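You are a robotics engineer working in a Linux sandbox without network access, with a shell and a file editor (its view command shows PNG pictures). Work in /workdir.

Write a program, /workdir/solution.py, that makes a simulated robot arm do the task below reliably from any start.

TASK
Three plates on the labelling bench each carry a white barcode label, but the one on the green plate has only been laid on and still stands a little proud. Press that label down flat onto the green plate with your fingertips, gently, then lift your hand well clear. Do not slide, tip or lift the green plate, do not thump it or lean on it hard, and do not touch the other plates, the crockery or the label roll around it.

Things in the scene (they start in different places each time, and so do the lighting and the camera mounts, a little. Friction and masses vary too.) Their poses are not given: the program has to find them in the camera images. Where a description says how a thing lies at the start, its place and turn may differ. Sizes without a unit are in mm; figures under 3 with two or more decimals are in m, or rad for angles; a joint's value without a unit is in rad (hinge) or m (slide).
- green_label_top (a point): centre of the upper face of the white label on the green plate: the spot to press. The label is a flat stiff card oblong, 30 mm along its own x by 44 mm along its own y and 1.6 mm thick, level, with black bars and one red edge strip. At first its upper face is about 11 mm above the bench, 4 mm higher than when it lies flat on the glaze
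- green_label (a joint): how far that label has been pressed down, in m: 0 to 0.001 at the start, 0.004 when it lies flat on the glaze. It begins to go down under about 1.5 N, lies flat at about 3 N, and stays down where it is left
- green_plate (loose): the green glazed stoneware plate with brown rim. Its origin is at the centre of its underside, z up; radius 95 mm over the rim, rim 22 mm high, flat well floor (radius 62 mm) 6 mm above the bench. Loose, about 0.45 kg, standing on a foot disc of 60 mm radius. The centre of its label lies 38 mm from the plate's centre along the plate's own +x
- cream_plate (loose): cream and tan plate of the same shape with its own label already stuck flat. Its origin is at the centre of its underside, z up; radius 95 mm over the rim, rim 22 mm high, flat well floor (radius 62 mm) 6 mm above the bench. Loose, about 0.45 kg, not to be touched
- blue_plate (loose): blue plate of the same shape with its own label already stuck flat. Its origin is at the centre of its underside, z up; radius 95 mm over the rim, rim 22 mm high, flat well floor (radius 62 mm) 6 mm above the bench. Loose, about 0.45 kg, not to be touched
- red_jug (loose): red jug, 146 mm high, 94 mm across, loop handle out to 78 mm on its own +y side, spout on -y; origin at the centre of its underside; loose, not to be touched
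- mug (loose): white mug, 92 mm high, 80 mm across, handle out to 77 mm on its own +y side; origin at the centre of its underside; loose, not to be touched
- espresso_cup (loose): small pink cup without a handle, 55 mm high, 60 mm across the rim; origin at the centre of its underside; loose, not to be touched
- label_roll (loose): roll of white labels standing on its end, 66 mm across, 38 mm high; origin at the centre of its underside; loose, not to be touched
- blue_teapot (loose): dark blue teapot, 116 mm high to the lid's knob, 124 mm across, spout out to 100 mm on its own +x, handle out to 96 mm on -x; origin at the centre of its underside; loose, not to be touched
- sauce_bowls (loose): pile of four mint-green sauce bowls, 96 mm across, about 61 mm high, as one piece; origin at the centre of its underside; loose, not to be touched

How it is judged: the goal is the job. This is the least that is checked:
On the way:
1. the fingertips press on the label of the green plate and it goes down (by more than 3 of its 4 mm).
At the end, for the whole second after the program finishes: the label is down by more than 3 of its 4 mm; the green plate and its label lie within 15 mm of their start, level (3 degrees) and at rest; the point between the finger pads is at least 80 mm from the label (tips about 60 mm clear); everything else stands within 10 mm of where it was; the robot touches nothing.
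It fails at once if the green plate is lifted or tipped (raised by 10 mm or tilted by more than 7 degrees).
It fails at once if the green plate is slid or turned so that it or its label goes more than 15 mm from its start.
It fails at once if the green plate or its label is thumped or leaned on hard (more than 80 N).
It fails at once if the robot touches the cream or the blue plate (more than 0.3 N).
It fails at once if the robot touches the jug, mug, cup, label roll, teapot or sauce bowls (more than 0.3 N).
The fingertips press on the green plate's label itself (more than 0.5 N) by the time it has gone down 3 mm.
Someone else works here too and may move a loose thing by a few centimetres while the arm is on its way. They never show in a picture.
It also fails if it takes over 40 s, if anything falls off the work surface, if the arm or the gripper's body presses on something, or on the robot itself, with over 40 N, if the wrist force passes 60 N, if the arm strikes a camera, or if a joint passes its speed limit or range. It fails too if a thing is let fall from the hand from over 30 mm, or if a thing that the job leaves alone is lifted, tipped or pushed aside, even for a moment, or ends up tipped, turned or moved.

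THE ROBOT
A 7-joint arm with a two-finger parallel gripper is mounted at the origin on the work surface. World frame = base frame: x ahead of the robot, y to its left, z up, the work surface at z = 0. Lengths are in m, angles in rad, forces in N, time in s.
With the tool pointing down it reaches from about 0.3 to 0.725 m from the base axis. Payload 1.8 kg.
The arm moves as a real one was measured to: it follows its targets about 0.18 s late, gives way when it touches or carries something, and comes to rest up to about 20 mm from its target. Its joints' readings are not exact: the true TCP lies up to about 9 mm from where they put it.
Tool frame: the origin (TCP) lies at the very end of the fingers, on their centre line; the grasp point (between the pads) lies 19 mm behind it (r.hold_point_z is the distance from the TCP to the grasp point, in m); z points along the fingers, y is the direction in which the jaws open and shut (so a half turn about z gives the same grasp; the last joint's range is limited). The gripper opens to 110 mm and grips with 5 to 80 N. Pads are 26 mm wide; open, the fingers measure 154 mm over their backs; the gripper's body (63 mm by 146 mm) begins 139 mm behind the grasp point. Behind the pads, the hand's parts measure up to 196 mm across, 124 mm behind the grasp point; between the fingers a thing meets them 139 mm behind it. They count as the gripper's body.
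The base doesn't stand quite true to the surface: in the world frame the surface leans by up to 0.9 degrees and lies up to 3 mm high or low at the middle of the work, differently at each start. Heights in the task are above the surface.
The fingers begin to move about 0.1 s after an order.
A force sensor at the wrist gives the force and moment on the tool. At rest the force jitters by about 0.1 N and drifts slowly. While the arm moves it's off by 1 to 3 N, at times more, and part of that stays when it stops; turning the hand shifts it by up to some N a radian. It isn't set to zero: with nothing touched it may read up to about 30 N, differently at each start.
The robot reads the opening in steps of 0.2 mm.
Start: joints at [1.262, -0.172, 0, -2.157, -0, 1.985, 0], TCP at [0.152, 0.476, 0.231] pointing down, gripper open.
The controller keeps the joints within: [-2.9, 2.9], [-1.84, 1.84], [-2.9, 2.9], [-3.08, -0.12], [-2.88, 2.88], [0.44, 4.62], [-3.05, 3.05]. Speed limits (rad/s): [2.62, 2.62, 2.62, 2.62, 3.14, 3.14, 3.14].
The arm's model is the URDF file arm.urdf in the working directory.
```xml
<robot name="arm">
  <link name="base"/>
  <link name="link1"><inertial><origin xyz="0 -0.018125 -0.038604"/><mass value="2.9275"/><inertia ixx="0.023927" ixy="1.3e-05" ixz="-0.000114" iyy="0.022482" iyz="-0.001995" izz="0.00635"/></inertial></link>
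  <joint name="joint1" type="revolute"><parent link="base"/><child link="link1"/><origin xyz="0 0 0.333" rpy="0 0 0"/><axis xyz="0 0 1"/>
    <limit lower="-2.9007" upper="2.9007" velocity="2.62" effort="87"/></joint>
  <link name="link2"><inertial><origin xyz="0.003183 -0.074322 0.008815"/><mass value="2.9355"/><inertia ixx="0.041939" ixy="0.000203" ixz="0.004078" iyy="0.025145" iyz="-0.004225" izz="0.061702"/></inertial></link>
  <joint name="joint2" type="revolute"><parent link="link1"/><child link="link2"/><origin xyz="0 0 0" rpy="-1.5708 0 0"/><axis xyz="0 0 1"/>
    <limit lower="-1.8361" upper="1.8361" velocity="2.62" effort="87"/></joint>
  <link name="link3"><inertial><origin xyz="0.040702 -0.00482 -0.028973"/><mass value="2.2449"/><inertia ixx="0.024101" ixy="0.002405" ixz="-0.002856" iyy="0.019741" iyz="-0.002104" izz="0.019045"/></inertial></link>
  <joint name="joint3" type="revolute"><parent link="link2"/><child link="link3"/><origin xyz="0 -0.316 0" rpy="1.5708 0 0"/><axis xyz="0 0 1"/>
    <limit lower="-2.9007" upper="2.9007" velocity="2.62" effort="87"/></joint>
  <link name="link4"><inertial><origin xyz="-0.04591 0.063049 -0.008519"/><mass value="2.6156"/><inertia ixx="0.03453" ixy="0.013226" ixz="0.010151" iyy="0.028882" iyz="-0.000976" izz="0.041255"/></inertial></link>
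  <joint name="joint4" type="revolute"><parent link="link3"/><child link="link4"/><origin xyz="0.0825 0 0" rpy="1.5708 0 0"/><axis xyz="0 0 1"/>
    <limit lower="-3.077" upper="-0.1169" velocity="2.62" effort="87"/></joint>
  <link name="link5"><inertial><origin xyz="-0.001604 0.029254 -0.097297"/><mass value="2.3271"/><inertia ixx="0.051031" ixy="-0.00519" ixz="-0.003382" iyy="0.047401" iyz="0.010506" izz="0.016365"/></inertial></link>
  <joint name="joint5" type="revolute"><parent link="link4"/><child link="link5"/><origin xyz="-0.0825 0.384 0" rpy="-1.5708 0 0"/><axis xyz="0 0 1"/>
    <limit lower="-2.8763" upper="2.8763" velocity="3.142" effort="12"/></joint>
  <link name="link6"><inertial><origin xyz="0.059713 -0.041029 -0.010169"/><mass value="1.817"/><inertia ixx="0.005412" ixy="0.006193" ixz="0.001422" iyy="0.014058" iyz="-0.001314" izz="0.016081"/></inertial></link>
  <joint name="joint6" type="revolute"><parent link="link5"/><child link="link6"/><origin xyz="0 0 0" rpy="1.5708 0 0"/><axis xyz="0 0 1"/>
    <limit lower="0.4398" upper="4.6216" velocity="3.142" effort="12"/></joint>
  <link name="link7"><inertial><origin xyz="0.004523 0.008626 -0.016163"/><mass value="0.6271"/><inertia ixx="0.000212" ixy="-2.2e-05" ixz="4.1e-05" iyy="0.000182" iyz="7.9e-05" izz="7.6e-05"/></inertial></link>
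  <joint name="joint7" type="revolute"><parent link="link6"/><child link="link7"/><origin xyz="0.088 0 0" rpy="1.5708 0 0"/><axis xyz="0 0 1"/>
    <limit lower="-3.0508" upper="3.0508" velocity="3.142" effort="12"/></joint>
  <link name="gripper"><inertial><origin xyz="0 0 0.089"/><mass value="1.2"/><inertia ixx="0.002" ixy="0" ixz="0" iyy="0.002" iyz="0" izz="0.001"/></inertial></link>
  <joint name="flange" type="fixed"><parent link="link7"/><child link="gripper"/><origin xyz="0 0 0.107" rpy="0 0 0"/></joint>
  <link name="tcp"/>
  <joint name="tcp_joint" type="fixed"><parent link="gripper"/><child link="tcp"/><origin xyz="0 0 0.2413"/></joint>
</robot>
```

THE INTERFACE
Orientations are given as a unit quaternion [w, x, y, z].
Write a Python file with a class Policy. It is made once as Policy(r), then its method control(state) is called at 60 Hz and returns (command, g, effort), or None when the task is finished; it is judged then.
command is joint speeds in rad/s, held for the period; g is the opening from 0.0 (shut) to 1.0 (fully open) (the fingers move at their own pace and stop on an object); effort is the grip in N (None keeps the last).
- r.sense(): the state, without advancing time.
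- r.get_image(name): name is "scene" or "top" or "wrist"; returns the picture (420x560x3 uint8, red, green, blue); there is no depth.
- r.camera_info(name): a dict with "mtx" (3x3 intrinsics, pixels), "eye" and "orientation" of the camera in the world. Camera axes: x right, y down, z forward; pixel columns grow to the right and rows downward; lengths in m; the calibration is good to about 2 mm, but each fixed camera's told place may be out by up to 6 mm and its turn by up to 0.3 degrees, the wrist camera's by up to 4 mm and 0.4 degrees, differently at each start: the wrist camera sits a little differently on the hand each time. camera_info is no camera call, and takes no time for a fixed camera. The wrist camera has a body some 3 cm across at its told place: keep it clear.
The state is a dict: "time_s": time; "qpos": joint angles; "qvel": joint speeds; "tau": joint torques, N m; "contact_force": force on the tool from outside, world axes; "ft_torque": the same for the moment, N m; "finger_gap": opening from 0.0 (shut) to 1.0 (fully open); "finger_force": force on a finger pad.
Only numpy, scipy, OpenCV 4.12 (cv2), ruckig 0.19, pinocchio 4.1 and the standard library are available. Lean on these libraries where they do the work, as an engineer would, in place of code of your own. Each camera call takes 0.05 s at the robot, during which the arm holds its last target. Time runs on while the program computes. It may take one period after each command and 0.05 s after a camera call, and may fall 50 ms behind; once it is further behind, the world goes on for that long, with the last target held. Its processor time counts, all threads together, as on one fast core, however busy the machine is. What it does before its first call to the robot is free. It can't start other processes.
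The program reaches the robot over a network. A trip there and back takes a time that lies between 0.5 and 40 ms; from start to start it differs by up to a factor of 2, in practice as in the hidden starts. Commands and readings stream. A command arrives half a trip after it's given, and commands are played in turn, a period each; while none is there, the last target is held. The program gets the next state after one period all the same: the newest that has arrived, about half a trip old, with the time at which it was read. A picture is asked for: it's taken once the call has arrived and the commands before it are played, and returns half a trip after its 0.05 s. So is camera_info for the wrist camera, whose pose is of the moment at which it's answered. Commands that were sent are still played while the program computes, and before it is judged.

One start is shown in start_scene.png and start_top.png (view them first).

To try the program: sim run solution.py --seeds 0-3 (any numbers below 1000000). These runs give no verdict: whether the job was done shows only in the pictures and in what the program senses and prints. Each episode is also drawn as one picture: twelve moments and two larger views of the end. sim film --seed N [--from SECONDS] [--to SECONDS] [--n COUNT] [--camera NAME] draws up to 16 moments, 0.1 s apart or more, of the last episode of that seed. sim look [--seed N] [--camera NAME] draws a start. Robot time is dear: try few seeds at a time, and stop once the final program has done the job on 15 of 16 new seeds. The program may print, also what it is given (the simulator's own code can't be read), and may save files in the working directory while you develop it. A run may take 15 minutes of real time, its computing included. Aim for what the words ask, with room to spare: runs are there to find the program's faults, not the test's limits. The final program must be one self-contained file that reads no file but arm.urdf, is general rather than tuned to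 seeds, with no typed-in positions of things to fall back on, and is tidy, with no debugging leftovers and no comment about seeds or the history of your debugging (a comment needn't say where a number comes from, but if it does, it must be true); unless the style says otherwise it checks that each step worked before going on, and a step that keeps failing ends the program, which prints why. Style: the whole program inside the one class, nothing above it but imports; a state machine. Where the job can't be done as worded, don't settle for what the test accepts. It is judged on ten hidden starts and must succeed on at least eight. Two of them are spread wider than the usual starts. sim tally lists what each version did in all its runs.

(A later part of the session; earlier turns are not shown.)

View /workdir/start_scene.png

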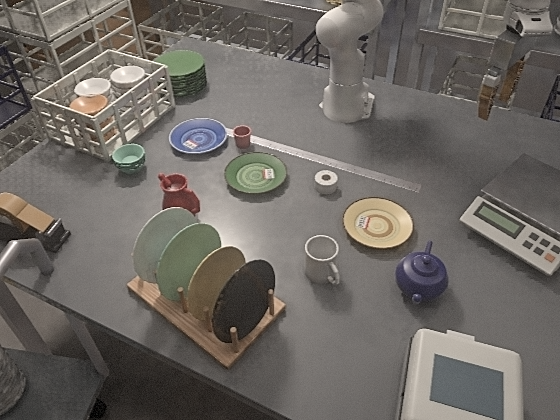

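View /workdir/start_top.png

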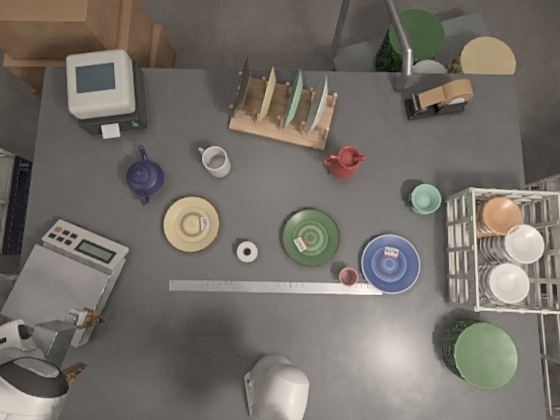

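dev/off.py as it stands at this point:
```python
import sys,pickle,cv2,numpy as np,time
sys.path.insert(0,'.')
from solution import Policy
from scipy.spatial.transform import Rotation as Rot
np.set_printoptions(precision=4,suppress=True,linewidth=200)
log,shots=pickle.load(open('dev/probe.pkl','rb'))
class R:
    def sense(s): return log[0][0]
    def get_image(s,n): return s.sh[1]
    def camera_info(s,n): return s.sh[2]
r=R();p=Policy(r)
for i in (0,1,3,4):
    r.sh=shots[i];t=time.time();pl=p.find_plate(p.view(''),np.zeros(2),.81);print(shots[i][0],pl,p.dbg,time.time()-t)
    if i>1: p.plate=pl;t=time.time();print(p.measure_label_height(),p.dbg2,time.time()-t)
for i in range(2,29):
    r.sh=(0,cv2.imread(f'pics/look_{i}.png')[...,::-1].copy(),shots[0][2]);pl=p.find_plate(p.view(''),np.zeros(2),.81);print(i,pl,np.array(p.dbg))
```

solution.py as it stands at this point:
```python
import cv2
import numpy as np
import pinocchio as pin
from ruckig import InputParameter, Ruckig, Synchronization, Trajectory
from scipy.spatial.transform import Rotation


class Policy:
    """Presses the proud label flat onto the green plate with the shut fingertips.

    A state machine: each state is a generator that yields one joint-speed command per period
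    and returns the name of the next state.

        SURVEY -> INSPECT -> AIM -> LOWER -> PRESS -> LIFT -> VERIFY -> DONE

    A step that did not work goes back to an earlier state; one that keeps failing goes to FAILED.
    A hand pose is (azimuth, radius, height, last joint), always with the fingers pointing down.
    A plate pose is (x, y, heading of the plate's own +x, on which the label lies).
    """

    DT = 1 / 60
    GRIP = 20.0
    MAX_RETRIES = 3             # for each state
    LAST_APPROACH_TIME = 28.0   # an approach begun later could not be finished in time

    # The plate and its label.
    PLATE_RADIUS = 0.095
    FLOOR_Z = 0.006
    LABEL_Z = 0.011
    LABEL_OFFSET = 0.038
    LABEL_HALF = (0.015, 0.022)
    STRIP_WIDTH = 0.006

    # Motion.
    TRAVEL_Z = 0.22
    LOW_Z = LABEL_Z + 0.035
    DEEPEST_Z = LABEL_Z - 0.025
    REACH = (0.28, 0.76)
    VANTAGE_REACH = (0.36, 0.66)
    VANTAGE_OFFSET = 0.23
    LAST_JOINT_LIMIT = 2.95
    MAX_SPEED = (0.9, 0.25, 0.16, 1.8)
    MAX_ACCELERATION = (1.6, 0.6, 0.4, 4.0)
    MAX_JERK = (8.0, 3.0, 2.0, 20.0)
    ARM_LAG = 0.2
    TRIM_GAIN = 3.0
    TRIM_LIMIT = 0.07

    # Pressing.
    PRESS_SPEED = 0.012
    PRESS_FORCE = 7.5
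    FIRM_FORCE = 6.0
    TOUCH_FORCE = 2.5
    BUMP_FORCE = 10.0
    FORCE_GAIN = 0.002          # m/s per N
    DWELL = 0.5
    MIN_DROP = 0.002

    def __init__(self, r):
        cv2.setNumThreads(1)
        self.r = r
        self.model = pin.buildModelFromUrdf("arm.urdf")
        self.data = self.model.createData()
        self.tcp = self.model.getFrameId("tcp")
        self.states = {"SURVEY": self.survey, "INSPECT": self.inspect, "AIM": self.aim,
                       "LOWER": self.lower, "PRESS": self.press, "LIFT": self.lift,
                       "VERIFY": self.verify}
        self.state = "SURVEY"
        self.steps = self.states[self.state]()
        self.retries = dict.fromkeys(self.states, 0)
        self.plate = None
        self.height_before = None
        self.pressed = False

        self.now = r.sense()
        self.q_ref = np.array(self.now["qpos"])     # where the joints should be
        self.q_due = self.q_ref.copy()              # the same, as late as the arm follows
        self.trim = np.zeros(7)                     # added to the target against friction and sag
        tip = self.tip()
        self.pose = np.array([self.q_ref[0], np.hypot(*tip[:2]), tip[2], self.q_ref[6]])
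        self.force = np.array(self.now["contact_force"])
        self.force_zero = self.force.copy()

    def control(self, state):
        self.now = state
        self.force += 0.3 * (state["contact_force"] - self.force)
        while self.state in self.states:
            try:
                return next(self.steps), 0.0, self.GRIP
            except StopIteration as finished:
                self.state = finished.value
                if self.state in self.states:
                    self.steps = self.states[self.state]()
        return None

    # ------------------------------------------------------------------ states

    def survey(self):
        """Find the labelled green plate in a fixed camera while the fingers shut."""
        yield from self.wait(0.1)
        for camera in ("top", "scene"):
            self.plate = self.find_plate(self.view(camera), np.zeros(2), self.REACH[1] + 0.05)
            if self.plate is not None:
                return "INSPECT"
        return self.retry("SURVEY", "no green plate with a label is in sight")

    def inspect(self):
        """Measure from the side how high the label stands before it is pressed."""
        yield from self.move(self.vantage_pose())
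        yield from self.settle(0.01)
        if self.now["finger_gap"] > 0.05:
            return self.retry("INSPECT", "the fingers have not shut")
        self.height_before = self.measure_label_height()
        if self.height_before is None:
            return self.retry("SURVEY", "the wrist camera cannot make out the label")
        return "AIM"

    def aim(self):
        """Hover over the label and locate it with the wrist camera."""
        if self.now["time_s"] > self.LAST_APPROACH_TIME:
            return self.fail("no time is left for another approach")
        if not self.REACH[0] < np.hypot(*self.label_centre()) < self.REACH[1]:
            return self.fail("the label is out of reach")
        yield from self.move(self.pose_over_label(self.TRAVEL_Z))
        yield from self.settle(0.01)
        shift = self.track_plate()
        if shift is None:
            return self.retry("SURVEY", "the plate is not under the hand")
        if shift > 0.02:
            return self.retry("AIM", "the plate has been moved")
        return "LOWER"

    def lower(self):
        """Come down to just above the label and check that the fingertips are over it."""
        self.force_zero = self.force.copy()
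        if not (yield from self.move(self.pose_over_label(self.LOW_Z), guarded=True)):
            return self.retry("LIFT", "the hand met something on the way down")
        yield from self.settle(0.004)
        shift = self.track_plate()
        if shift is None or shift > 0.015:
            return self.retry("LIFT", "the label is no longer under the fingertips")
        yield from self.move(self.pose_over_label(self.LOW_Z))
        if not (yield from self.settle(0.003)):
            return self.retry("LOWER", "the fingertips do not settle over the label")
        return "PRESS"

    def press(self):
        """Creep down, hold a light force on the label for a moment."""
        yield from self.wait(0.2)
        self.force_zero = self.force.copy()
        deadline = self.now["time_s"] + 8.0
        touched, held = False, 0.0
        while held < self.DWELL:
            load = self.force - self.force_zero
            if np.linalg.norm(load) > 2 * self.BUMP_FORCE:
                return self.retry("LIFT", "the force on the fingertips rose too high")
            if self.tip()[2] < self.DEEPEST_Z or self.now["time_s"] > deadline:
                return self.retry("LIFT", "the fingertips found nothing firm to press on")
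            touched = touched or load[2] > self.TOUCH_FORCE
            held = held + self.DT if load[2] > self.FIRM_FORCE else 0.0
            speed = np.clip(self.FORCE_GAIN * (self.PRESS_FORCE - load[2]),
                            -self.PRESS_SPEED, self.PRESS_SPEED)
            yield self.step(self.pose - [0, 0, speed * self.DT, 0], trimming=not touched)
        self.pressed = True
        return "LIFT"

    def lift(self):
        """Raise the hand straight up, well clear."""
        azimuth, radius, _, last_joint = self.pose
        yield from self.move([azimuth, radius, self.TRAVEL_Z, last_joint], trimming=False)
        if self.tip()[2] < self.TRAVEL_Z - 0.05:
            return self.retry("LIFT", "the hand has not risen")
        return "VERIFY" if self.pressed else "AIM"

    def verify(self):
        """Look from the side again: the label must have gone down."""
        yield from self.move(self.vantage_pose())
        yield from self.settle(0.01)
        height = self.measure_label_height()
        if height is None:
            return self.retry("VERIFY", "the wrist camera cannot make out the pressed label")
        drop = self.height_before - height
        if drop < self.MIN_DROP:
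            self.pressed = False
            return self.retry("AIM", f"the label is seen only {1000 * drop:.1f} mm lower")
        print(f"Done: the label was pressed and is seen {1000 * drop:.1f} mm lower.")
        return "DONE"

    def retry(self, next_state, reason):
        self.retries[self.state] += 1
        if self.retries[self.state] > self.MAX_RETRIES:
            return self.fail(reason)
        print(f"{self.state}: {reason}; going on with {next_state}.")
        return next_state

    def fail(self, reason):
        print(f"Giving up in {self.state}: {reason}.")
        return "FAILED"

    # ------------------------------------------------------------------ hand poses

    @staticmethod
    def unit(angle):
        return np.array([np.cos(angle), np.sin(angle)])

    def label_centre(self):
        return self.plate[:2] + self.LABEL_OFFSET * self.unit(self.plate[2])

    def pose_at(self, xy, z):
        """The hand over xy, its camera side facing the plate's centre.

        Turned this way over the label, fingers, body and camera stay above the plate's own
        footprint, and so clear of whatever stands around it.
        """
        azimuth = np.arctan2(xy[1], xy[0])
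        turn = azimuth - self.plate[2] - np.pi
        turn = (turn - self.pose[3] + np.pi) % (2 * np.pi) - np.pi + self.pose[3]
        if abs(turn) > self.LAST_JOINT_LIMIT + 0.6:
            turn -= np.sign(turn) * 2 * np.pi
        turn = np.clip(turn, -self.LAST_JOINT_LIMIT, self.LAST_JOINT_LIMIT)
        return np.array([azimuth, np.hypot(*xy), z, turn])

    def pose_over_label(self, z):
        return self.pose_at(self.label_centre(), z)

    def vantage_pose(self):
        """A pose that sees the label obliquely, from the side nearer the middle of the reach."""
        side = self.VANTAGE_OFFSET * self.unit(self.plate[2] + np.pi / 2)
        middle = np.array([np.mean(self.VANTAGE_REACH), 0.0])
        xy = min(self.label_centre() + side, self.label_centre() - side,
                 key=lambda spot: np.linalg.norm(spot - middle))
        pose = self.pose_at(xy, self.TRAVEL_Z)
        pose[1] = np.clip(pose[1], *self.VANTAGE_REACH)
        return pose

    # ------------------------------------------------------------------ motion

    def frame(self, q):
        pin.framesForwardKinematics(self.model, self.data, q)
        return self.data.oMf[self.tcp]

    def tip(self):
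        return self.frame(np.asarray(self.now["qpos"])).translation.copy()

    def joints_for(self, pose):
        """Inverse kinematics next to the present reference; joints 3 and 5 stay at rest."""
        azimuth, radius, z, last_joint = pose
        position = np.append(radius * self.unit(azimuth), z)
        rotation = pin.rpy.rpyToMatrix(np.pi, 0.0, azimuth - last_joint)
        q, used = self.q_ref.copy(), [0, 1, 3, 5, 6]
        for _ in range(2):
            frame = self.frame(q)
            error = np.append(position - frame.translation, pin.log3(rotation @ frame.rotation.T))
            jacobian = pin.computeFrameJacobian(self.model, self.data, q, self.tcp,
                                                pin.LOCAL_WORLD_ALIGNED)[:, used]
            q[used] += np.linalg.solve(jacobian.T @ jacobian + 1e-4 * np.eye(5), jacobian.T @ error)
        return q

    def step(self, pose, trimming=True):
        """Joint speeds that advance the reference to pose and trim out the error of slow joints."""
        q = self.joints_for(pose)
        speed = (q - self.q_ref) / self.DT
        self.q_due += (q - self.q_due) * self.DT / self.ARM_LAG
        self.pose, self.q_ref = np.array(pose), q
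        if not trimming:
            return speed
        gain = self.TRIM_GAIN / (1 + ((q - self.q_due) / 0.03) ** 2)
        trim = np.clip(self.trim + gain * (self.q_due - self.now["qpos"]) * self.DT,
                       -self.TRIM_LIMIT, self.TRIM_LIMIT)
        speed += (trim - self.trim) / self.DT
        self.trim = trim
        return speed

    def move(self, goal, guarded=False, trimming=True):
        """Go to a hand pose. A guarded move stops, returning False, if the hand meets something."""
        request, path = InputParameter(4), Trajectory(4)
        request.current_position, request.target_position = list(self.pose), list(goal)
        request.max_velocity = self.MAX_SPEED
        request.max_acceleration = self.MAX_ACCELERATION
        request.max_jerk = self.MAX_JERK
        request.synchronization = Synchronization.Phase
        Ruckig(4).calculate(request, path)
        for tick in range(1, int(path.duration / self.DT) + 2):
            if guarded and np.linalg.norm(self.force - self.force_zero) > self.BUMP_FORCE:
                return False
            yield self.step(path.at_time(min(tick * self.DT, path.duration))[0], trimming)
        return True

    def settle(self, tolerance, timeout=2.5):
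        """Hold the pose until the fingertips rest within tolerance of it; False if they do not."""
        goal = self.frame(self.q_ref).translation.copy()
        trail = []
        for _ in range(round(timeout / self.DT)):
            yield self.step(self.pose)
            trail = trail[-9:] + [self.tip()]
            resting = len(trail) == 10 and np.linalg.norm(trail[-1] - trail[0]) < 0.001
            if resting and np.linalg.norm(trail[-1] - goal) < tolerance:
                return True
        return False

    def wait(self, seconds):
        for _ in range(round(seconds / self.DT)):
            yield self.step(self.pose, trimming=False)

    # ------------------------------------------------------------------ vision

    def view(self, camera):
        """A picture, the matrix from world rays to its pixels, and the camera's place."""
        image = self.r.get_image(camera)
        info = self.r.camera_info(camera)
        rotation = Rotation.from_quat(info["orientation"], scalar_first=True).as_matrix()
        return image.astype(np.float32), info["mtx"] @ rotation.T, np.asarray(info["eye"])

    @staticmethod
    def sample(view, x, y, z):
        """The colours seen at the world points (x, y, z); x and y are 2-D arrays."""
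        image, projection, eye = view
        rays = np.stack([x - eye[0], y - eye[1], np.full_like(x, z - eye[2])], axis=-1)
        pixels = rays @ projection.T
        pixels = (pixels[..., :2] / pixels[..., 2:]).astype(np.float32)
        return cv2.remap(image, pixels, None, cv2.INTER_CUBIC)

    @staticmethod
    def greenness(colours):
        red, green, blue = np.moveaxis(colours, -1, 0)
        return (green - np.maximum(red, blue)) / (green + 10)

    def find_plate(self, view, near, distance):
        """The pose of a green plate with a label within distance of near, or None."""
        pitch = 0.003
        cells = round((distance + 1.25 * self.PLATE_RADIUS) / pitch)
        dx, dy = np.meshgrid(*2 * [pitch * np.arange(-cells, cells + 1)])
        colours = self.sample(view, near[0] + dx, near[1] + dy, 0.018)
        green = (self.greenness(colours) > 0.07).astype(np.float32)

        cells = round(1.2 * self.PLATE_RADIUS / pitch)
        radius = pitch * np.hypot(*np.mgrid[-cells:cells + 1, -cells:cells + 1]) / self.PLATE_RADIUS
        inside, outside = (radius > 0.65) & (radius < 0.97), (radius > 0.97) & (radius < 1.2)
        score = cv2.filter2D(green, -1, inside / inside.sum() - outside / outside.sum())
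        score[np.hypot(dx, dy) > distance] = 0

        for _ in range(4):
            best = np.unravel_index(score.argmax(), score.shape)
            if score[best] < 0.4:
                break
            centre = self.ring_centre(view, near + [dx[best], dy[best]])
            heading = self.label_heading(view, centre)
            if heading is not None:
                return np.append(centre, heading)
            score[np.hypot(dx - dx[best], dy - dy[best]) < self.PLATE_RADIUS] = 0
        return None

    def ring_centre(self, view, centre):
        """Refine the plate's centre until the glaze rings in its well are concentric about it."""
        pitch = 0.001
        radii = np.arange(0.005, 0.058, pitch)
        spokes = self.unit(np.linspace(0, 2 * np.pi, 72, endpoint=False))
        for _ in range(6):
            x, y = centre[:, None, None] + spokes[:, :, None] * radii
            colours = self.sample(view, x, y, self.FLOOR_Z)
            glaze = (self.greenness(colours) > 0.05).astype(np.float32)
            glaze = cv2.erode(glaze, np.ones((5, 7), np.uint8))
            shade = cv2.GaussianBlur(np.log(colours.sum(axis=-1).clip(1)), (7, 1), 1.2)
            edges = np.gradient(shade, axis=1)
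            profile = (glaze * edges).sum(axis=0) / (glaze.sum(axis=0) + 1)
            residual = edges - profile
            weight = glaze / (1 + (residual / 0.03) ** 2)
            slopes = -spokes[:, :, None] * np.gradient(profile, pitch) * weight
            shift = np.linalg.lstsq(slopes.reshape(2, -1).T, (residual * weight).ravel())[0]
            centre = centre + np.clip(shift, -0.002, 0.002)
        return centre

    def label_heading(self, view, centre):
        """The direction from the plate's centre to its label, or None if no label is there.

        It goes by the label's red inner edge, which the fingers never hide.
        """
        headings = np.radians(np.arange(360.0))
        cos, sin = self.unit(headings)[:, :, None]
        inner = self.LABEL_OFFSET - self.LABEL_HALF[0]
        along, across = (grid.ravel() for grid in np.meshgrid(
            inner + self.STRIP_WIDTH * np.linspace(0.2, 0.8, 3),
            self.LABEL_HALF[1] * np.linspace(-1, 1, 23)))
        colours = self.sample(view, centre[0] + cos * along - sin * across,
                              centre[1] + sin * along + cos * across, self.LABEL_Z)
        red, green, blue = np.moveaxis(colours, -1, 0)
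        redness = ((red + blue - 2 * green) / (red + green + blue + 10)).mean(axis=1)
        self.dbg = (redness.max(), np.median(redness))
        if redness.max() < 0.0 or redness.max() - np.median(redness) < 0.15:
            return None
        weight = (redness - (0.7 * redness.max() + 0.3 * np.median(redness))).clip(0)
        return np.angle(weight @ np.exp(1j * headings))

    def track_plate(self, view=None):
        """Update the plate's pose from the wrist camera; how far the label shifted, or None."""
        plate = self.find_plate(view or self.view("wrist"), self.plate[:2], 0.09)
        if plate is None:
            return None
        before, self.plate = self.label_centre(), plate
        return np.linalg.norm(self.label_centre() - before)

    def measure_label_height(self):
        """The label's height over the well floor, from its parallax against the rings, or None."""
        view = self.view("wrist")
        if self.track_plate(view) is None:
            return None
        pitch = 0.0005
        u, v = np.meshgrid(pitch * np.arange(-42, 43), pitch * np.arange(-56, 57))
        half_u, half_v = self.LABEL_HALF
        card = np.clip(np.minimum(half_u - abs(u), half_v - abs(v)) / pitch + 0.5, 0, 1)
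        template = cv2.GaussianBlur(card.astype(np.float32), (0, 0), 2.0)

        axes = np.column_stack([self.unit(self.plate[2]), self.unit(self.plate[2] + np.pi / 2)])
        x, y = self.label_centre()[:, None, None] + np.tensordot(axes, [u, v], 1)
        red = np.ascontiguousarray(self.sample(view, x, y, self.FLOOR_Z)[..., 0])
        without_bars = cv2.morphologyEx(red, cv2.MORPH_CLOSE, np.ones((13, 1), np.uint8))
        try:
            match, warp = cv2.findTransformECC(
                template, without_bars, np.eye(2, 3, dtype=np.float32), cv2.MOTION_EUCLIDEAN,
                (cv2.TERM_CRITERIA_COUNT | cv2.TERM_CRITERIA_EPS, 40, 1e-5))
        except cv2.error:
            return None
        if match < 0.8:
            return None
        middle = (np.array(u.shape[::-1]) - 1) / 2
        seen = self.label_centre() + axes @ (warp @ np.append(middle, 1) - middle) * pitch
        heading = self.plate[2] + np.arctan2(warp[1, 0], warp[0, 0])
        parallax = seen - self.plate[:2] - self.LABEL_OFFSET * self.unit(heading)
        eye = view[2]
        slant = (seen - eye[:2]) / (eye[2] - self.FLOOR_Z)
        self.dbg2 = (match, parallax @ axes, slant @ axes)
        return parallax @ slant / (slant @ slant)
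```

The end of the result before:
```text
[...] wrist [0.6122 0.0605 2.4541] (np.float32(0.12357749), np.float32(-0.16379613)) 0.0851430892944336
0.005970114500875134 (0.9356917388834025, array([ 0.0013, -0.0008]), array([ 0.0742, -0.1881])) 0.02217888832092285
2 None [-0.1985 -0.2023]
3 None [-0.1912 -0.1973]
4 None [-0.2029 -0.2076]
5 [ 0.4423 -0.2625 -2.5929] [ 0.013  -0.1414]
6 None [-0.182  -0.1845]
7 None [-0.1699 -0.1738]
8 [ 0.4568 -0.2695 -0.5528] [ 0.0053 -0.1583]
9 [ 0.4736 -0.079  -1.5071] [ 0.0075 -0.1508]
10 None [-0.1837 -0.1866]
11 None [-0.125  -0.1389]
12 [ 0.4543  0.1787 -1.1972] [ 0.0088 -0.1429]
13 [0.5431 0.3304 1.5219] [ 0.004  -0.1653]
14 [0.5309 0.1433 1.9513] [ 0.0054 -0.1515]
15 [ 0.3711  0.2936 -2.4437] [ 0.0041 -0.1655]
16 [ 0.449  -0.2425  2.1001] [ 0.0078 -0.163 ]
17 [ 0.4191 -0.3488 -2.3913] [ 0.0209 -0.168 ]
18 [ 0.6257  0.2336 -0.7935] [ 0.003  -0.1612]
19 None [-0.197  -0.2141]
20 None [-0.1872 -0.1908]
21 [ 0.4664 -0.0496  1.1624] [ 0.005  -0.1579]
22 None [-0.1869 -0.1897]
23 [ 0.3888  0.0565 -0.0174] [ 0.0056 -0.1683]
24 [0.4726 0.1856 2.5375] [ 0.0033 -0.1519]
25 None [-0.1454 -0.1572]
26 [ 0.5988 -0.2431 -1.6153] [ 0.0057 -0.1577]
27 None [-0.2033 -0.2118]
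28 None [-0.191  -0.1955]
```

```bash
cd /workdir; python3 - <<'E'
s=open('solution.py').read()
s=s.replace("if redness.max() < 0.0 or redness.max() - np.median(redness) < 0.15:","if redness.max() - np.median(redness) < 0.1:")
s=s.replace("""        template = cv2.Gauss""","""        card[u < self.STRIP_WIDTH - half_u] *= 0.7
        template = cv2.Gauss""")
open('solution.py','w').write(s)
s=s.replace("            if heading is not None:\n                return np.append(centre, heading)\n","            print('   cand',centre,round(float(score[best]),2),round(float(self.dbg[0]-self.dbg[1]),3),heading)\n").replace("score[best] < 0.4","score[best] < 0.3")
open('dev/sol_c.py','w').write(s)
E
python3 dev/off.py | head -7; sed 's/from solution/from sol_c/' dev/off.py > dev/off2.py;  sed -i '/if i>1/d' dev/off2.py; python3 dev/off2.py | grep -v None\ [\[\(]
```

```text
top [0.6056 0.0625 2.4433] (np.float32(-0.004898326), np.float32(-0.16234094)) 0.09071159362792969
scene [0.6074 0.0663 2.4524] (np.float32(0.03882563), np.float32(-0.17657186)) 0.0736851692199707
wrist [0.6124 0.0595 2.4515] (np.float32(0.106682904), np.float32(-0.16639364)) 0.07221508026123047
0.006572903567197452 (0.9325274081301972, array([ 0.0009, -0.0008]), array([ 0.0778, -0.1562])) 0.016890764236450195
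wrist [0.6122 0.0605 2.4541] (np.float32(0.12357749), np.float32(-0.16379613)) 0.06638813018798828
0.0050229644603811486 (0.9337131303962446, array([ 0.0009, -0.0007]), array([ 0.0731, -0.1881])) 0.016095876693725586
2 [0.4878 0.111  2.5628] [-0.0019 -0.1717]
   cand [0.6056 0.0625] 0.91 0.157 2.4432795618801806
   cand [ 0.1036 -0.6107] 0.55 0.005 None
   cand [0.6074 0.0663] 0.92 0.215 2.4523774074422446
   cand [ 0.1364 -0.5942] 0.6 0.065 None
   cand [-0.0015 -0.71  ] 0.49 0.004 None
   cand [ 0.5054 -0.4888] 0.36 0.067 None
   cand [0.6124 0.0595] 0.92 0.273 2.4514839939180346
   cand [0.6122 0.0605] 0.91 0.287 2.4541390754169377
   cand [0.4878 0.111 ] 0.93 0.17 2.5628206492890624
   cand [ 0.0871 -0.6718] 0.61 0.004 None
   cand [0.4404 0.3111] 0.95 0.139 -2.498978816928364
   cand [ 0.0969 -0.5824] 0.57 0.006 None
   cand [0.6056 0.0625] 0.91 0.157 2.4432795618801806
   cand [ 0.1036 -0.6107] 0.55 0.005 None
   cand [ 0.4423 -0.2625] 0.91 0.154 -2.5928918067955413
   cand [ 0.1076 -0.5671] 0.55 0.002 None
   cand [0.5143 0.1543] 0.92 0.169 -1.2745785765265176
   cand [ 0.105  -0.6208] 0.54 0.002 None
   cand [ 0.6006 -0.3133] 0.93 0.129 -2.6413098482963964
   cand [ 0.0958 -0.5878] 0.53 0.004 None
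   cand [ 0.4568 -0.2695] 0.95 0.164 -0.5528210236661066
   cand [ 0.1137 -0.6025] 0.55 0.004 None
   cand [ 0.4736 -0.079 ] 0.9 0.158 -1.5071079704403414
   cand [ 0.1074 -0.5824] 0.55 0.002 None
   cand [0.4703 0.0531] 0.89 0.141 -1.3949715009571744
   cand [ 0.1025 -0.6084] 0.52 0.003 None
   cand [ 0.4902 -0.3073] 0.95 0.136 -0.9529851153080108
   cand [ 0.0958 -0.6302] 0.56 0.014 None
   cand [0.4543 0.1787] 0.92 0.152 -1.1971983085022482
   cand [ 0.0929 -0.6144] 0.55 0.002 None
   cand [0.5431 0.3304] 0.97 0.169 1.521945015501335
   cand [ 0.1053 -0.6036] 0.54 0.002 None
   cand [0.5309 0.1433] 0.92 0.157 1.951272067980074
   cand [ 0.0677 -0.6438] 0.61 0.012 None
   cand [0.3711 0.2936] 0.95 0.17 -2.4436732312058282
   cand [ 0.0995 -0.6318] 0.55 0.011 None
   cand [ 0.449  -0.2425] 0.88 0.171 2.100096713329921
   cand [ 0.0983 -0.5899] 0.56 0.004 None
   cand [ 0.4191 -0.3488] 0.92 0.189 -2.391340238277662
   cand [ 0.0993 -0.6366] 0.53 0.005 None
   cand [ 0.0647 -0.7257] 0.35 0.005 None
   cand [0.6257 0.2336] 0.92 0.164 -0.7935417075529942
   cand [ 0.1115 -0.5848] 0.56 0.004 None
   cand [0.4112 0.209 ] 0.95 0.146 1.7351895457425366
   cand [ 0.0846 -0.609 ] 0.54 0.017 None
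   cand [ 0.0456 -0.6964] 0.31 0.003 None
   cand [ 0.5636 -0.2711] 0.88 0.122 -2.8346084528880797
   cand [ 0.137  -0.6053] 0.54 0.004 None
   cand [ 0.4664 -0.0496] 0.89 0.163 1.162390407949124
   cand [ 0.0995 -0.59  ] 0.55 0.003 None
   cand [0.4961 0.1722] 0.89 0.158 -0.4644296155020544
   cand [ 0.0734 -0.6616] 0.48 0.003 None
   cand [0.3888 0.0565] 0.95 0.174 -0.017402075639376423
   cand [ 0.0814 -0.6113] 0.53 0.005 None
   cand [0.4726 0.1856] 0.93 0.155 2.5375367360128953
   cand [ 0.1092 -0.6424] 0.53 0.014 None
   cand [ 0.0745 -0.7354] 0.36 0.003 None
   cand [ 0.4804 -0.2775] 0.96 0.13 1.4334849869367552
   cand [ 0.0745 -0.6919] 0.59 0.012 None
   cand [ 0.5988 -0.2431] 0.89 0.163 -1.6153170721740857
   cand [ 0.0812 -0.5725] 0.54 0.002 None
   cand [0.5067 0.3967] 0.95 0.12 2.191417733960864
   cand [ 0.1323 -0.6085] 0.55 0.009 None
   cand [ 0.4876 -0.2164] 0.94 0.167 2.7274729706975847
   cand [ 0.0668 -0.6815] 0.58 0.004 None
```

```bash
cd /workdir; sed -i 's/np.median(redness) < 0.1:/np.median(redness) < 0.08:/' solution.py
cat > dev/tail.py <<'E'

Base=Policy
class Policy(Base):
    def __init__(s,r):
        super().__init__(r); s.log=[]; s.shots=[]; s.last=None
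    def view(s,c):
        v=super().view(c); s.shots.append((s.state,s.now['time_s'],v[0].astype(np.uint8),v[1],v[2],None if s.plate is None else s.plate.copy())); return v
    def track_plate(s,*a):
        d=super().track_plate(*a); print('  track',s.state,None if d is None else round(d*1e3,1),s.plate.round(4)); return d
    def measure_label_height(s):
        h=super().measure_label_height(); print('  height',None if h is None else round(h*1e3,2),getattr(s,'dbg2','')); return h
    def control(s,st):
        out=super().control(st)
        s.log.append((s.state,dict(st),s.tip(),s.pose.copy(),s.q_ref.copy(),s.trim.copy(),s.force_zero.copy(),None if s.plate is None else s.label_centre()))
        if s.state!=s.last:
            print(round(st['time_s'],2),s.state,'tip',s.tip().round(4),'tip-label',None if s.plate is None else (1e3*(s.tip()[:2]-s.label_centre())).round(1),'dF',(s.force-s.force_zero).round(1)); s.last=s.state
        if out is None:
            import pickle,time
            n='dev/log_%d.pkl'%(time.time()*1000); pickle.dump((s.log,s.shots),open(n,'wb')); print(n)
        return out
E
cat solution.py dev/tail.py > dev/logged.py; sim run dev/logged.py --seeds 3,12
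```

```text
seed 3: ran (19.37 s, 0.11 s of it while the program computed)
  peaks (forces smoothed over 0.04 s; joint_speed as a share of its limit): {'wrist_N': 7.08, 'joint_speed': 0.35}
  printed:
    0.0 SURVEY tip [0.1519 0.476  0.2298] tip-label None dF [0. 0. 0.]
    0.1 INSPECT tip [0.1519 0.476  0.2298] tip-label [-424.6  389. ] dF [-0. -0.  0.]
      track INSPECT 7.0 [0.6125 0.061  2.4523]
      height 3.27 (0.8960720500625562, array([ 0.00074719, -0.00158736]), array([ 0.14434969, -0.50985581]))
    2.77 AIM tip [ 0.4279 -0.0821  0.2204] tip-label [-155.3 -167.2] dF [-0.1 -1.  -0.5]
      track AIM 0.5 [0.6123 0.0607 2.4576]
    5.22 LOWER tip [0.581  0.0861 0.221 ] tip-label [-1.9  1.4] dF [0. 0. 0.]
      track LOWER 3.4 [0.6104 0.0635 2.4609]
    8.68 PRESS tip [0.5806 0.0875 0.045 ] tip-label [-0.2  0. ] dF [-0.1  0.3  0. ]
    13.73 LIFT tip [0.5815 0.0874 0.0095] tip-label [0.7 0. ] dF [-2.2 -0.4  6.8]
    15.72 VERIFY tip [0.5941 0.0894 0.2117] tip-label [13.3  2. ] dF [ 0.9 -0.1  0.9]
      track VERIFY 3.6 [0.6122 0.0606 2.4684]
      height 0.56 (0.9037789709983578, array([-0.0001126 , -0.00035435]), array([ 0.16584518, -0.51518415]))
    Done: the label was pressed and is seen 2.7 mm lower.
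    17.97 DONE tip [ 0.438  -0.0923  0.2197] tip-label [-144.5 -176.6] dF [0.1 0.1 0.3]
    dev/log_1799218184661.pkl
seed 12: ran (22.29 s, 0.16 s of it while the program computed)
  peaks (forces smoothed over 0.04 s; joint_speed as a share of its limit): {'wrist_N': 6.64, 'joint_speed': 0.41}
  printed:
    0.0 SURVEY tip [0.1519 0.476  0.2298] tip-label None dF [0. 0. 0.]
    0.1 INSPECT tip [0.1519 0.476  0.2298] tip-label [-429.   833.8] dF [ 0. -0. -0.]
      track INSPECT 17.5 [ 0.6219 -0.3582 -2.7124]
      height 3.08 (0.8028205379298551, array([0.00193259, 0.00152719]), array([0.16915048, 0.6213668 ]))
    2.92 AIM tip [ 0.4765 -0.1456  0.2192] tip-label [-110.8  228.4] dF [-0.4  0.2 -0.1]
      track AIM 7.8 [ 0.6157 -0.3529 -2.7027]
    5.72 LOWER tip [ 0.5868 -0.3752  0.2191] tip-label [ 5.5 -6.1] dF [0. 0. 0.]
      track LOWER 2.4 [ 0.6162 -0.3503 -2.6959]
    8.39 PRESS tip [ 0.583  -0.3687  0.0472] tip-label [ 1.1 -2. ] dF [-0.  -0.2  0.4]
    12.84 LIFT tip [ 0.5818 -0.3663  0.016 ] tip-label [-0.1  0.4] dF [-1.8  1.1  6.7]
    14.78 VERIFY tip [ 0.5944 -0.3743  0.212 ] tip-label [12.4 -7.6] dF [-0.   0.3  0.7]
      track VERIFY 11.6 [ 0.6225 -0.363  -2.7629]
      height None (0.8028205379298551, array([0.00193259, 0.00152719]), array([0.16915048, 0.6213668 ]))
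    VERIFY: the wrist camera cannot make out the pressed label; going on with VERIFY.
      track VERIFY 3.1 [ 0.6202 -0.3587 -2.715 ]
      height None (0.8028205379298551, array([0.00193259, 0.00152719]), array([0.16915048, 0.6213668 ]))
    VERIFY: the wrist camera cannot make out the pressed label; going on with VERIFY.
      track VERIFY 3.3 [ 0.6226 -0.3617 -2.7294]
      height None (0.8028205379298551, array([0.00193259, 0.00152719]), array([0.16915048, 0.6213668 ]))
    VERIFY: the wrist camera cannot make out the pressed label; going on with VERIFY.
      track VERIFY 1.6 [ 0.6217 -0.361  -2.7432]
      height None (0.8028205379298551, array([0.00193259, 0.00152719]), array([0.16915048, 0.6213668 ]))
    Giving up in VERIFY: the wrist camera cannot make out the pressed label.
    20.86 FAILED tip [ 0.4975 -0.1681  0.2191] tip-label [-89.2 207.7] dF [ 0.  0. -0.]
    dev/log_1799218187459.pkl
seed 3 drawn, picture: /workdir/pics/film_3_3.png
seed 12 drawn, picture: /workdir/pics/film_3_12.png
2 run
```

View /workdir/pics/film_3_12.png

```bash
cd /workdir; cat > dev/pl.py <<'E'
import pickle,sys,numpy as np,cv2,glob
np.set_printoptions(precision=2,suppress=True,linewidth=200)
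rows=[]
for n in sys.argv[1:]:
    log,shots=pickle.load(open(n,'rb'))
    L=[l for l in log if l[0]=='PRESS']; i0=[l[0] for l in log].index('PRESS')
    for l in log[i0:i0+len(L)+40:6]:
        print(l[0],round(l[1]['time_s'],2),'z %.2f ref %.2f'%(l[2][2]*1e3,l[3][2]*1e3),(l[2][:2]-l[7])*1e3,l[1]['contact_force']-l[6])
    rows.append(np.hstack([s[2] for s in shots[1:5]]))
cv2.imwrite('dev/a.png',np.vstack(rows)[...,::-1])
E
python3 dev/pl.py dev/log_*.pkl
```

View /workdir/dev/a.png

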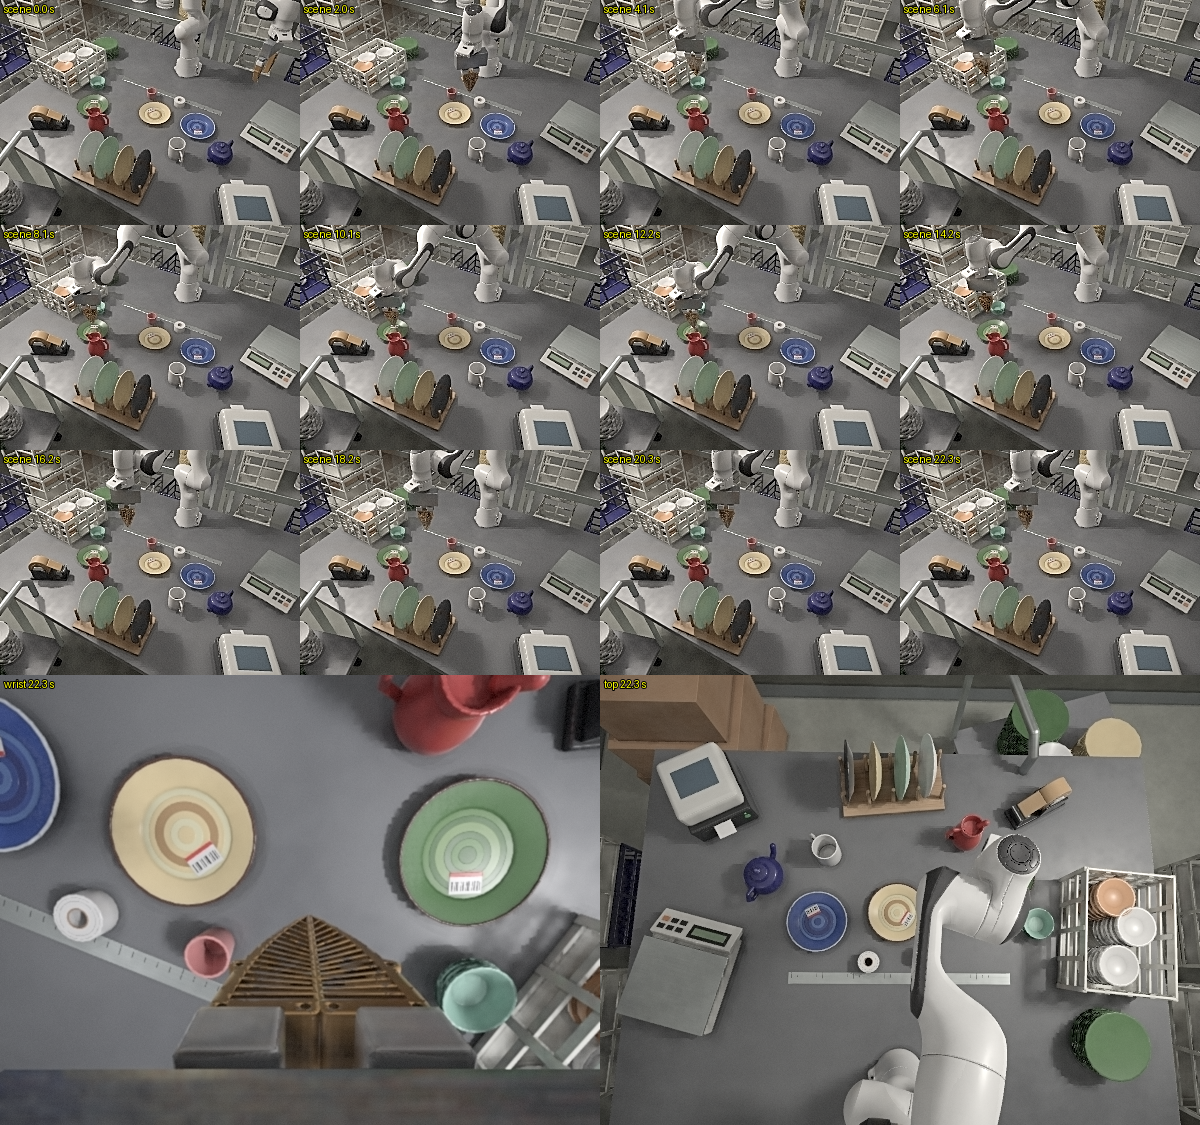

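```text
PRESS 8.68 z 45.00 ref 46.00 [-0.24  0.03] [-0.07  0.23  0.04]
PRESS 8.78 z 44.92 ref 46.00 [-0.36  0.02] [-0.18  0.35  0.06]
PRESS 8.88 z 44.93 ref 45.80 [-0.34  0.01] [-0.01 -0.05  0.02]
PRESS 8.98 z 44.93 ref 44.60 [-0.34  0.01] [ 0.18  0.03 -0.02]
PRESS 9.08 z 44.86 ref 43.40 [-0.44 -0.02] [ 0.22  0.41 -0.01]
PRESS 9.18 z 44.52 ref 42.20 [-0.9  -0.09] [ 0.2  -0.05  0.18]
PRESS 9.28 z 43.96 ref 41.00 [-1.59 -0.17] [-0.22 -0.13  0.31]
PRESS 9.38 z 43.26 ref 39.80 [-1.94 -0.22] [-0.42 -0.14  0.01]
PRESS 9.48 z 42.47 ref 38.60 [-2.05 -0.24] [-0.12 -0.4   0.46]
PRESS 9.58 z 41.69 ref 37.40 [-2.11 -0.25] [-0.06 -0.3   0.57]
PRESS 9.68 z 40.90 ref 36.20 [-2.23 -0.27] [-0.01 -0.26  0.49]
PRESS 9.78 z 40.21 ref 35.00 [-2.35 -0.3 ] [-0.09 -0.06  0.37]
PRESS 9.88 z 39.48 ref 33.80 [-2.43 -0.3 ] [ 0.17 -0.31  0.55]
PRESS 9.98 z 38.30 ref 32.60 [-2.25 -0.2 ] [-0.03 -0.51  0.01]
PRESS 10.08 z 36.38 ref 31.40 [-2.08  0.01] [ 0.23  0.33 -0.  ]
PRESS 10.18 z 33.91 ref 30.20 [-2.06  0.29] [-0.04 -0.17  0.11]
PRESS 10.28 z 31.35 ref 29.00 [-2.14  0.52] [ 0.11 -1.1   0.41]
PRESS 10.38 z 29.08 ref 27.80 [-2.22  0.66] [-0.23  0.24 -0.03]
PRESS 10.48 z 27.33 ref 26.60 [-2.22  0.73] [-0.71 -0.1  -0.04]
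PRESS 10.58 z 26.09 ref 25.40 [-2.15  0.6 ] [-0.01  0.06  0.01]
PRESS 10.68 z 25.28 ref 24.20 [-1.98  0.29] [-0.25 -0.18 -0.12]
PRESS 10.78 z 24.65 ref 23.00 [-1.74 -0.02] [-0.26  0.02 -0.  ]
PRESS 10.88 z 23.99 ref 21.80 [-1.49 -0.27] [-0.06 -0.06  0.14]
PRESS 10.98 z 23.24 ref 20.60 [-1.08 -0.36] [ 0.06 -0.22  0.25]
PRESS 11.08 z 22.24 ref 19.40 [-0.62 -0.34] [ 0.02  0.17 -0.16]
PRESS 11.18 z 20.99 ref 18.20 [-0.25 -0.23] [0.29 0.39 0.16]
PRESS 11.28 z 19.59 ref 17.00 [ 0.07 -0.16] [-0.24 -0.2  -0.17]
PRESS 11.38 z 18.06 ref 15.80 [ 0.22 -0.1 ] [0.06 0.05 0.41]
PRESS 11.48 z 16.62 ref 14.60 [ 0.31 -0.08] [-0.6   0.04 -0.21]
PRESS 11.58 z 15.27 ref 13.40 [ 0.32 -0.09] [-0.33  0.11  0.35]
PRESS 11.68 z 14.09 ref 12.20 [ 0.36 -0.05] [-0.09 -0.08  0.07]
PRESS 11.78 z 13.26 ref 11.00 [ 0.45 -0.05] [-0.83 -0.27  1.55]
PRESS 11.88 z 13.22 ref 9.80 [ 0.46 -0.06] [-0.57 -0.2   1.71]
PRESS 11.98 z 13.09 ref 8.63 [ 0.46 -0.05] [-0.62 -0.06  1.78]
PRESS 12.08 z 12.56 ref 7.52 [ 0.48 -0.05] [-1.   -0.23  2.32]
PRESS 12.18 z 11.60 ref 6.52 [ 0.52 -0.06] [-1.15 -0.4   2.99]
PRESS 12.28 z 10.42 ref 5.64 [ 0.55 -0.04] [-1.22 -0.09  3.59]
PRESS 12.38 z 9.58 ref 4.90 [ 0.57 -0.04] [-1.81 -0.29  6.06]
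PRESS 12.48 z 9.65 ref 4.47 [ 0.71 -0.02] [-1.82 -0.4   5.42]
PRESS 12.58 z 9.65 ref 4.06 [ 0.71 -0.02] [-1.8  -0.34  5.34]
PRESS 12.68 z 9.62 ref 3.64 [ 0.69 -0.01] [-1.75 -0.35  5.34]
PRESS 12.78 z 9.64 ref 3.22 [ 0.7  -0.01] [-1.8  -0.4   5.32]
PRESS 12.88 z 9.63 ref 2.79 [0.69 0.02] [-1.76 -0.33  5.31]
PRESS 12.98 z 9.63 ref 2.36 [0.7 0. ] [-1.77 -0.33  5.52]
PRESS 13.08 z 9.62 ref 1.98 [0.72 0.01] [-1.93 -0.36  5.72]
PRESS 13.18 z 9.59 ref 1.64 [ 0.72 -0.  ] [-1.99 -0.36  6.  ]
PRESS 13.28 z 9.56 ref 1.34 [0.71 0.  ] [-2.11 -0.47  6.26]
PRESS 13.38 z 9.55 ref 1.09 [ 0.69 -0.  ] [-2.1  -0.42  6.37]
PRESS 13.48 z 9.53 ref 0.87 [ 0.7  -0.02] [-2.09 -0.4   6.56]
PRESS 13.58 z 9.54 ref 0.67 [0.71 0.01] [-2.28 -0.35  6.54]
PRESS 13.68 z 9.53 ref 0.49 [0.71 0.01] [-2.19 -0.36  6.77]
LIFT 13.78 z 9.51 ref 0.54 [ 0.72 -0.01] [-2.3  -0.44  6.84]
LIFT 13.88 z 9.52 ref 1.98 [0.73 0.  ] [-2.29 -0.28  6.84]
LIFT 13.98 z 9.51 ref 6.66 [0.71 0.02] [-2.36 -0.33  6.86]
LIFT 14.08 z 9.55 ref 15.33 [0.77 0.  ] [-2.43 -0.11  6.35]
LIFT 14.18 z 10.07 ref 27.90 [1.53 0.15] [-1.12  0.01  1.56]
LIFT 14.28 z 11.46 ref 43.12 [3.45 0.44] [-0.06  0.21 -0.68]
LIFT 14.38 z 16.66 ref 59.11 [7.95 1.12] [ 0.02  0.21 -0.17]
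PRESS 8.39 z 47.16 ref 46.00 [ 1.05 -1.99] [ 0.09 -0.24  0.4 ]
PRESS 8.49 z 47.14 ref 46.00 [ 1.24 -1.68] [0.08 0.18 0.27]
PRESS 8.59 z 47.14 ref 45.80 [ 1.4  -1.42] [ 0.   -0.02 -0.08]
PRESS 8.69 z 47.16 ref 44.60 [ 1.47 -1.32] [-0.01  0.14  0.08]
PRESS 8.79 z 47.14 ref 43.40 [ 1.47 -1.31] [-0.01  0.14  0.11]
PRESS 8.89 z 46.89 ref 42.20 [ 1.26 -1.16] [-0.15 -0.14  0.35]
PRESS 8.99 z 45.94 ref 41.00 [ 0.84 -0.79] [0.09 0.14 0.54]
PRESS 9.09 z 44.41 ref 39.80 [ 0.21 -0.23] [ 0.35 -0.16  0.42]
PRESS 9.19 z 42.67 ref 38.60 [-0.48  0.4 ] [ 0.04 -0.31  0.48]
PRESS 9.29 z 41.06 ref 37.40 [-1.11  0.94] [0.21 0.15 0.19]
PRESS 9.39 z 39.80 ref 36.20 [-1.58  1.3 ] [-0.02 -0.06  0.36]
PRESS 9.49 z 38.86 ref 35.00 [-1.89  1.56] [ 0.14 -0.06  0.54]
PRESS 9.59 z 38.18 ref 33.80 [-2.01  1.62] [ 0.19 -0.09  0.48]
PRESS 9.69 z 37.29 ref 32.60 [-1.86  1.5 ] [ 0.23 -0.22  0.32]
PRESS 9.79 z 35.83 ref 31.40 [-1.63  1.39] [0.38 0.33 0.33]
PRESS 9.89 z 33.79 ref 30.20 [-1.53  1.34] [ 0.   -0.54  0.21]
PRESS 9.99 z 31.54 ref 29.00 [-1.49  1.29] [-0.04  0.15  0.6 ]
PRESS 10.09 z 29.44 ref 27.80 [-1.47  1.27] [ 0.26 -0.24 -0.33]
PRESS 10.19 z 27.66 ref 26.60 [-1.46  1.26] [ 0.2  -0.23  0.16]
PRESS 10.29 z 26.35 ref 25.40 [-1.38  1.24] [ 0.42 -0.   -0.59]
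PRESS 10.39 z 25.40 ref 24.20 [-1.3  1.2] [0.1  0.23 0.29]
PRESS 10.49 z 24.67 ref 23.00 [-1.19  1.11] [0.2  0.18 0.21]
PRESS 10.59 z 23.91 ref 21.80 [-1.08  1.04] [ 0.22 -0.02  0.19]
PRESS 10.69 z 23.03 ref 20.60 [-0.98  0.98] [ 0.2  -0.02  0.62]
PRESS 10.79 z 21.96 ref 19.40 [-0.89  0.9 ] [-0.17 -0.52  0.32]
PRESS 10.89 z 20.71 ref 18.20 [-0.74  0.79] [-0.34 -0.18  0.43]
PRESS 10.99 z 19.45 ref 17.00 [-0.47  0.67] [-0.15  0.1   2.42]
PRESS 11.09 z 19.06 ref 15.86 [-0.38  0.61] [-0.93  0.46  2.11]
PRESS 11.19 z 18.94 ref 14.76 [-0.4   0.63] [-0.84  0.1   2.03]
PRESS 11.29 z 18.55 ref 13.68 [-0.43  0.61] [-0.93  0.38  2.09]
PRESS 11.39 z 17.76 ref 12.67 [-0.4  0.6] [-1.46  0.77  2.68]
PRESS 11.49 z 16.69 ref 11.78 [-0.36  0.59] [-1.41  0.26  3.52]
PRESS 11.59 z 16.13 ref 11.17 [-0.23  0.51] [-2.12  1.34  5.98]
PRESS 11.69 z 16.17 ref 10.67 [-0.12  0.44] [-1.44  0.95  4.92]
PRESS 11.79 z 16.16 ref 10.16 [-0.12  0.44] [-1.52  1.03  5.08]
PRESS 11.89 z 16.14 ref 9.67 [-0.12  0.45] [-1.44  0.95  5.22]
PRESS 11.99 z 16.12 ref 9.23 [-0.14  0.46] [-1.35  0.87  5.55]
PRESS 12.09 z 16.09 ref 8.83 [-0.14  0.46] [-1.39  0.92  5.63]
PRESS 12.19 z 16.06 ref 8.48 [-0.15  0.46] [-1.5   0.94  5.83]
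PRESS 12.29 z 16.06 ref 8.15 [-0.14  0.46] [-1.48  0.98  6.03]
PRESS 12.39 z 16.06 ref 7.87 [-0.14  0.44] [-1.61  0.93  6.23]
PRESS 12.49 z 16.02 ref 7.61 [-0.13  0.47] [-1.58  1.06  6.42]
PRESS 12.59 z 16.02 ref 7.39 [-0.13  0.44] [-1.72  1.09  6.48]
PRESS 12.69 z 16.01 ref 7.19 [-0.14  0.45] [-1.76  1.05  6.59]
PRESS 12.79 z 16.00 ref 7.02 [-0.14  0.43] [-1.78  1.1   6.64]
LIFT 12.89 z 15.98 ref 7.06 [-0.13  0.46] [-1.7   1.22  6.86]
LIFT 12.99 z 15.97 ref 8.51 [-0.14  0.47] [-1.74  1.14  6.78]
LIFT 13.09 z 16.00 ref 13.18 [-0.12  0.44] [-1.88  1.18  6.74]
LIFT 13.19 z 16.19 ref 21.85 [0.07 0.3 ] [-1.75  1.    4.78]
LIFT 13.29 z 16.78 ref 34.42 [ 0.66 -0.05] [-0.46  0.46 -0.1 ]
LIFT 13.39 z 18.89 ref 49.64 [ 2.81 -1.4 ] [-0.45  0.9  -0.92]
LIFT 13.49 z 24.70 ref 65.63 [ 7.69 -4.48] [-0.09 -0.84 -1.6 ]
```

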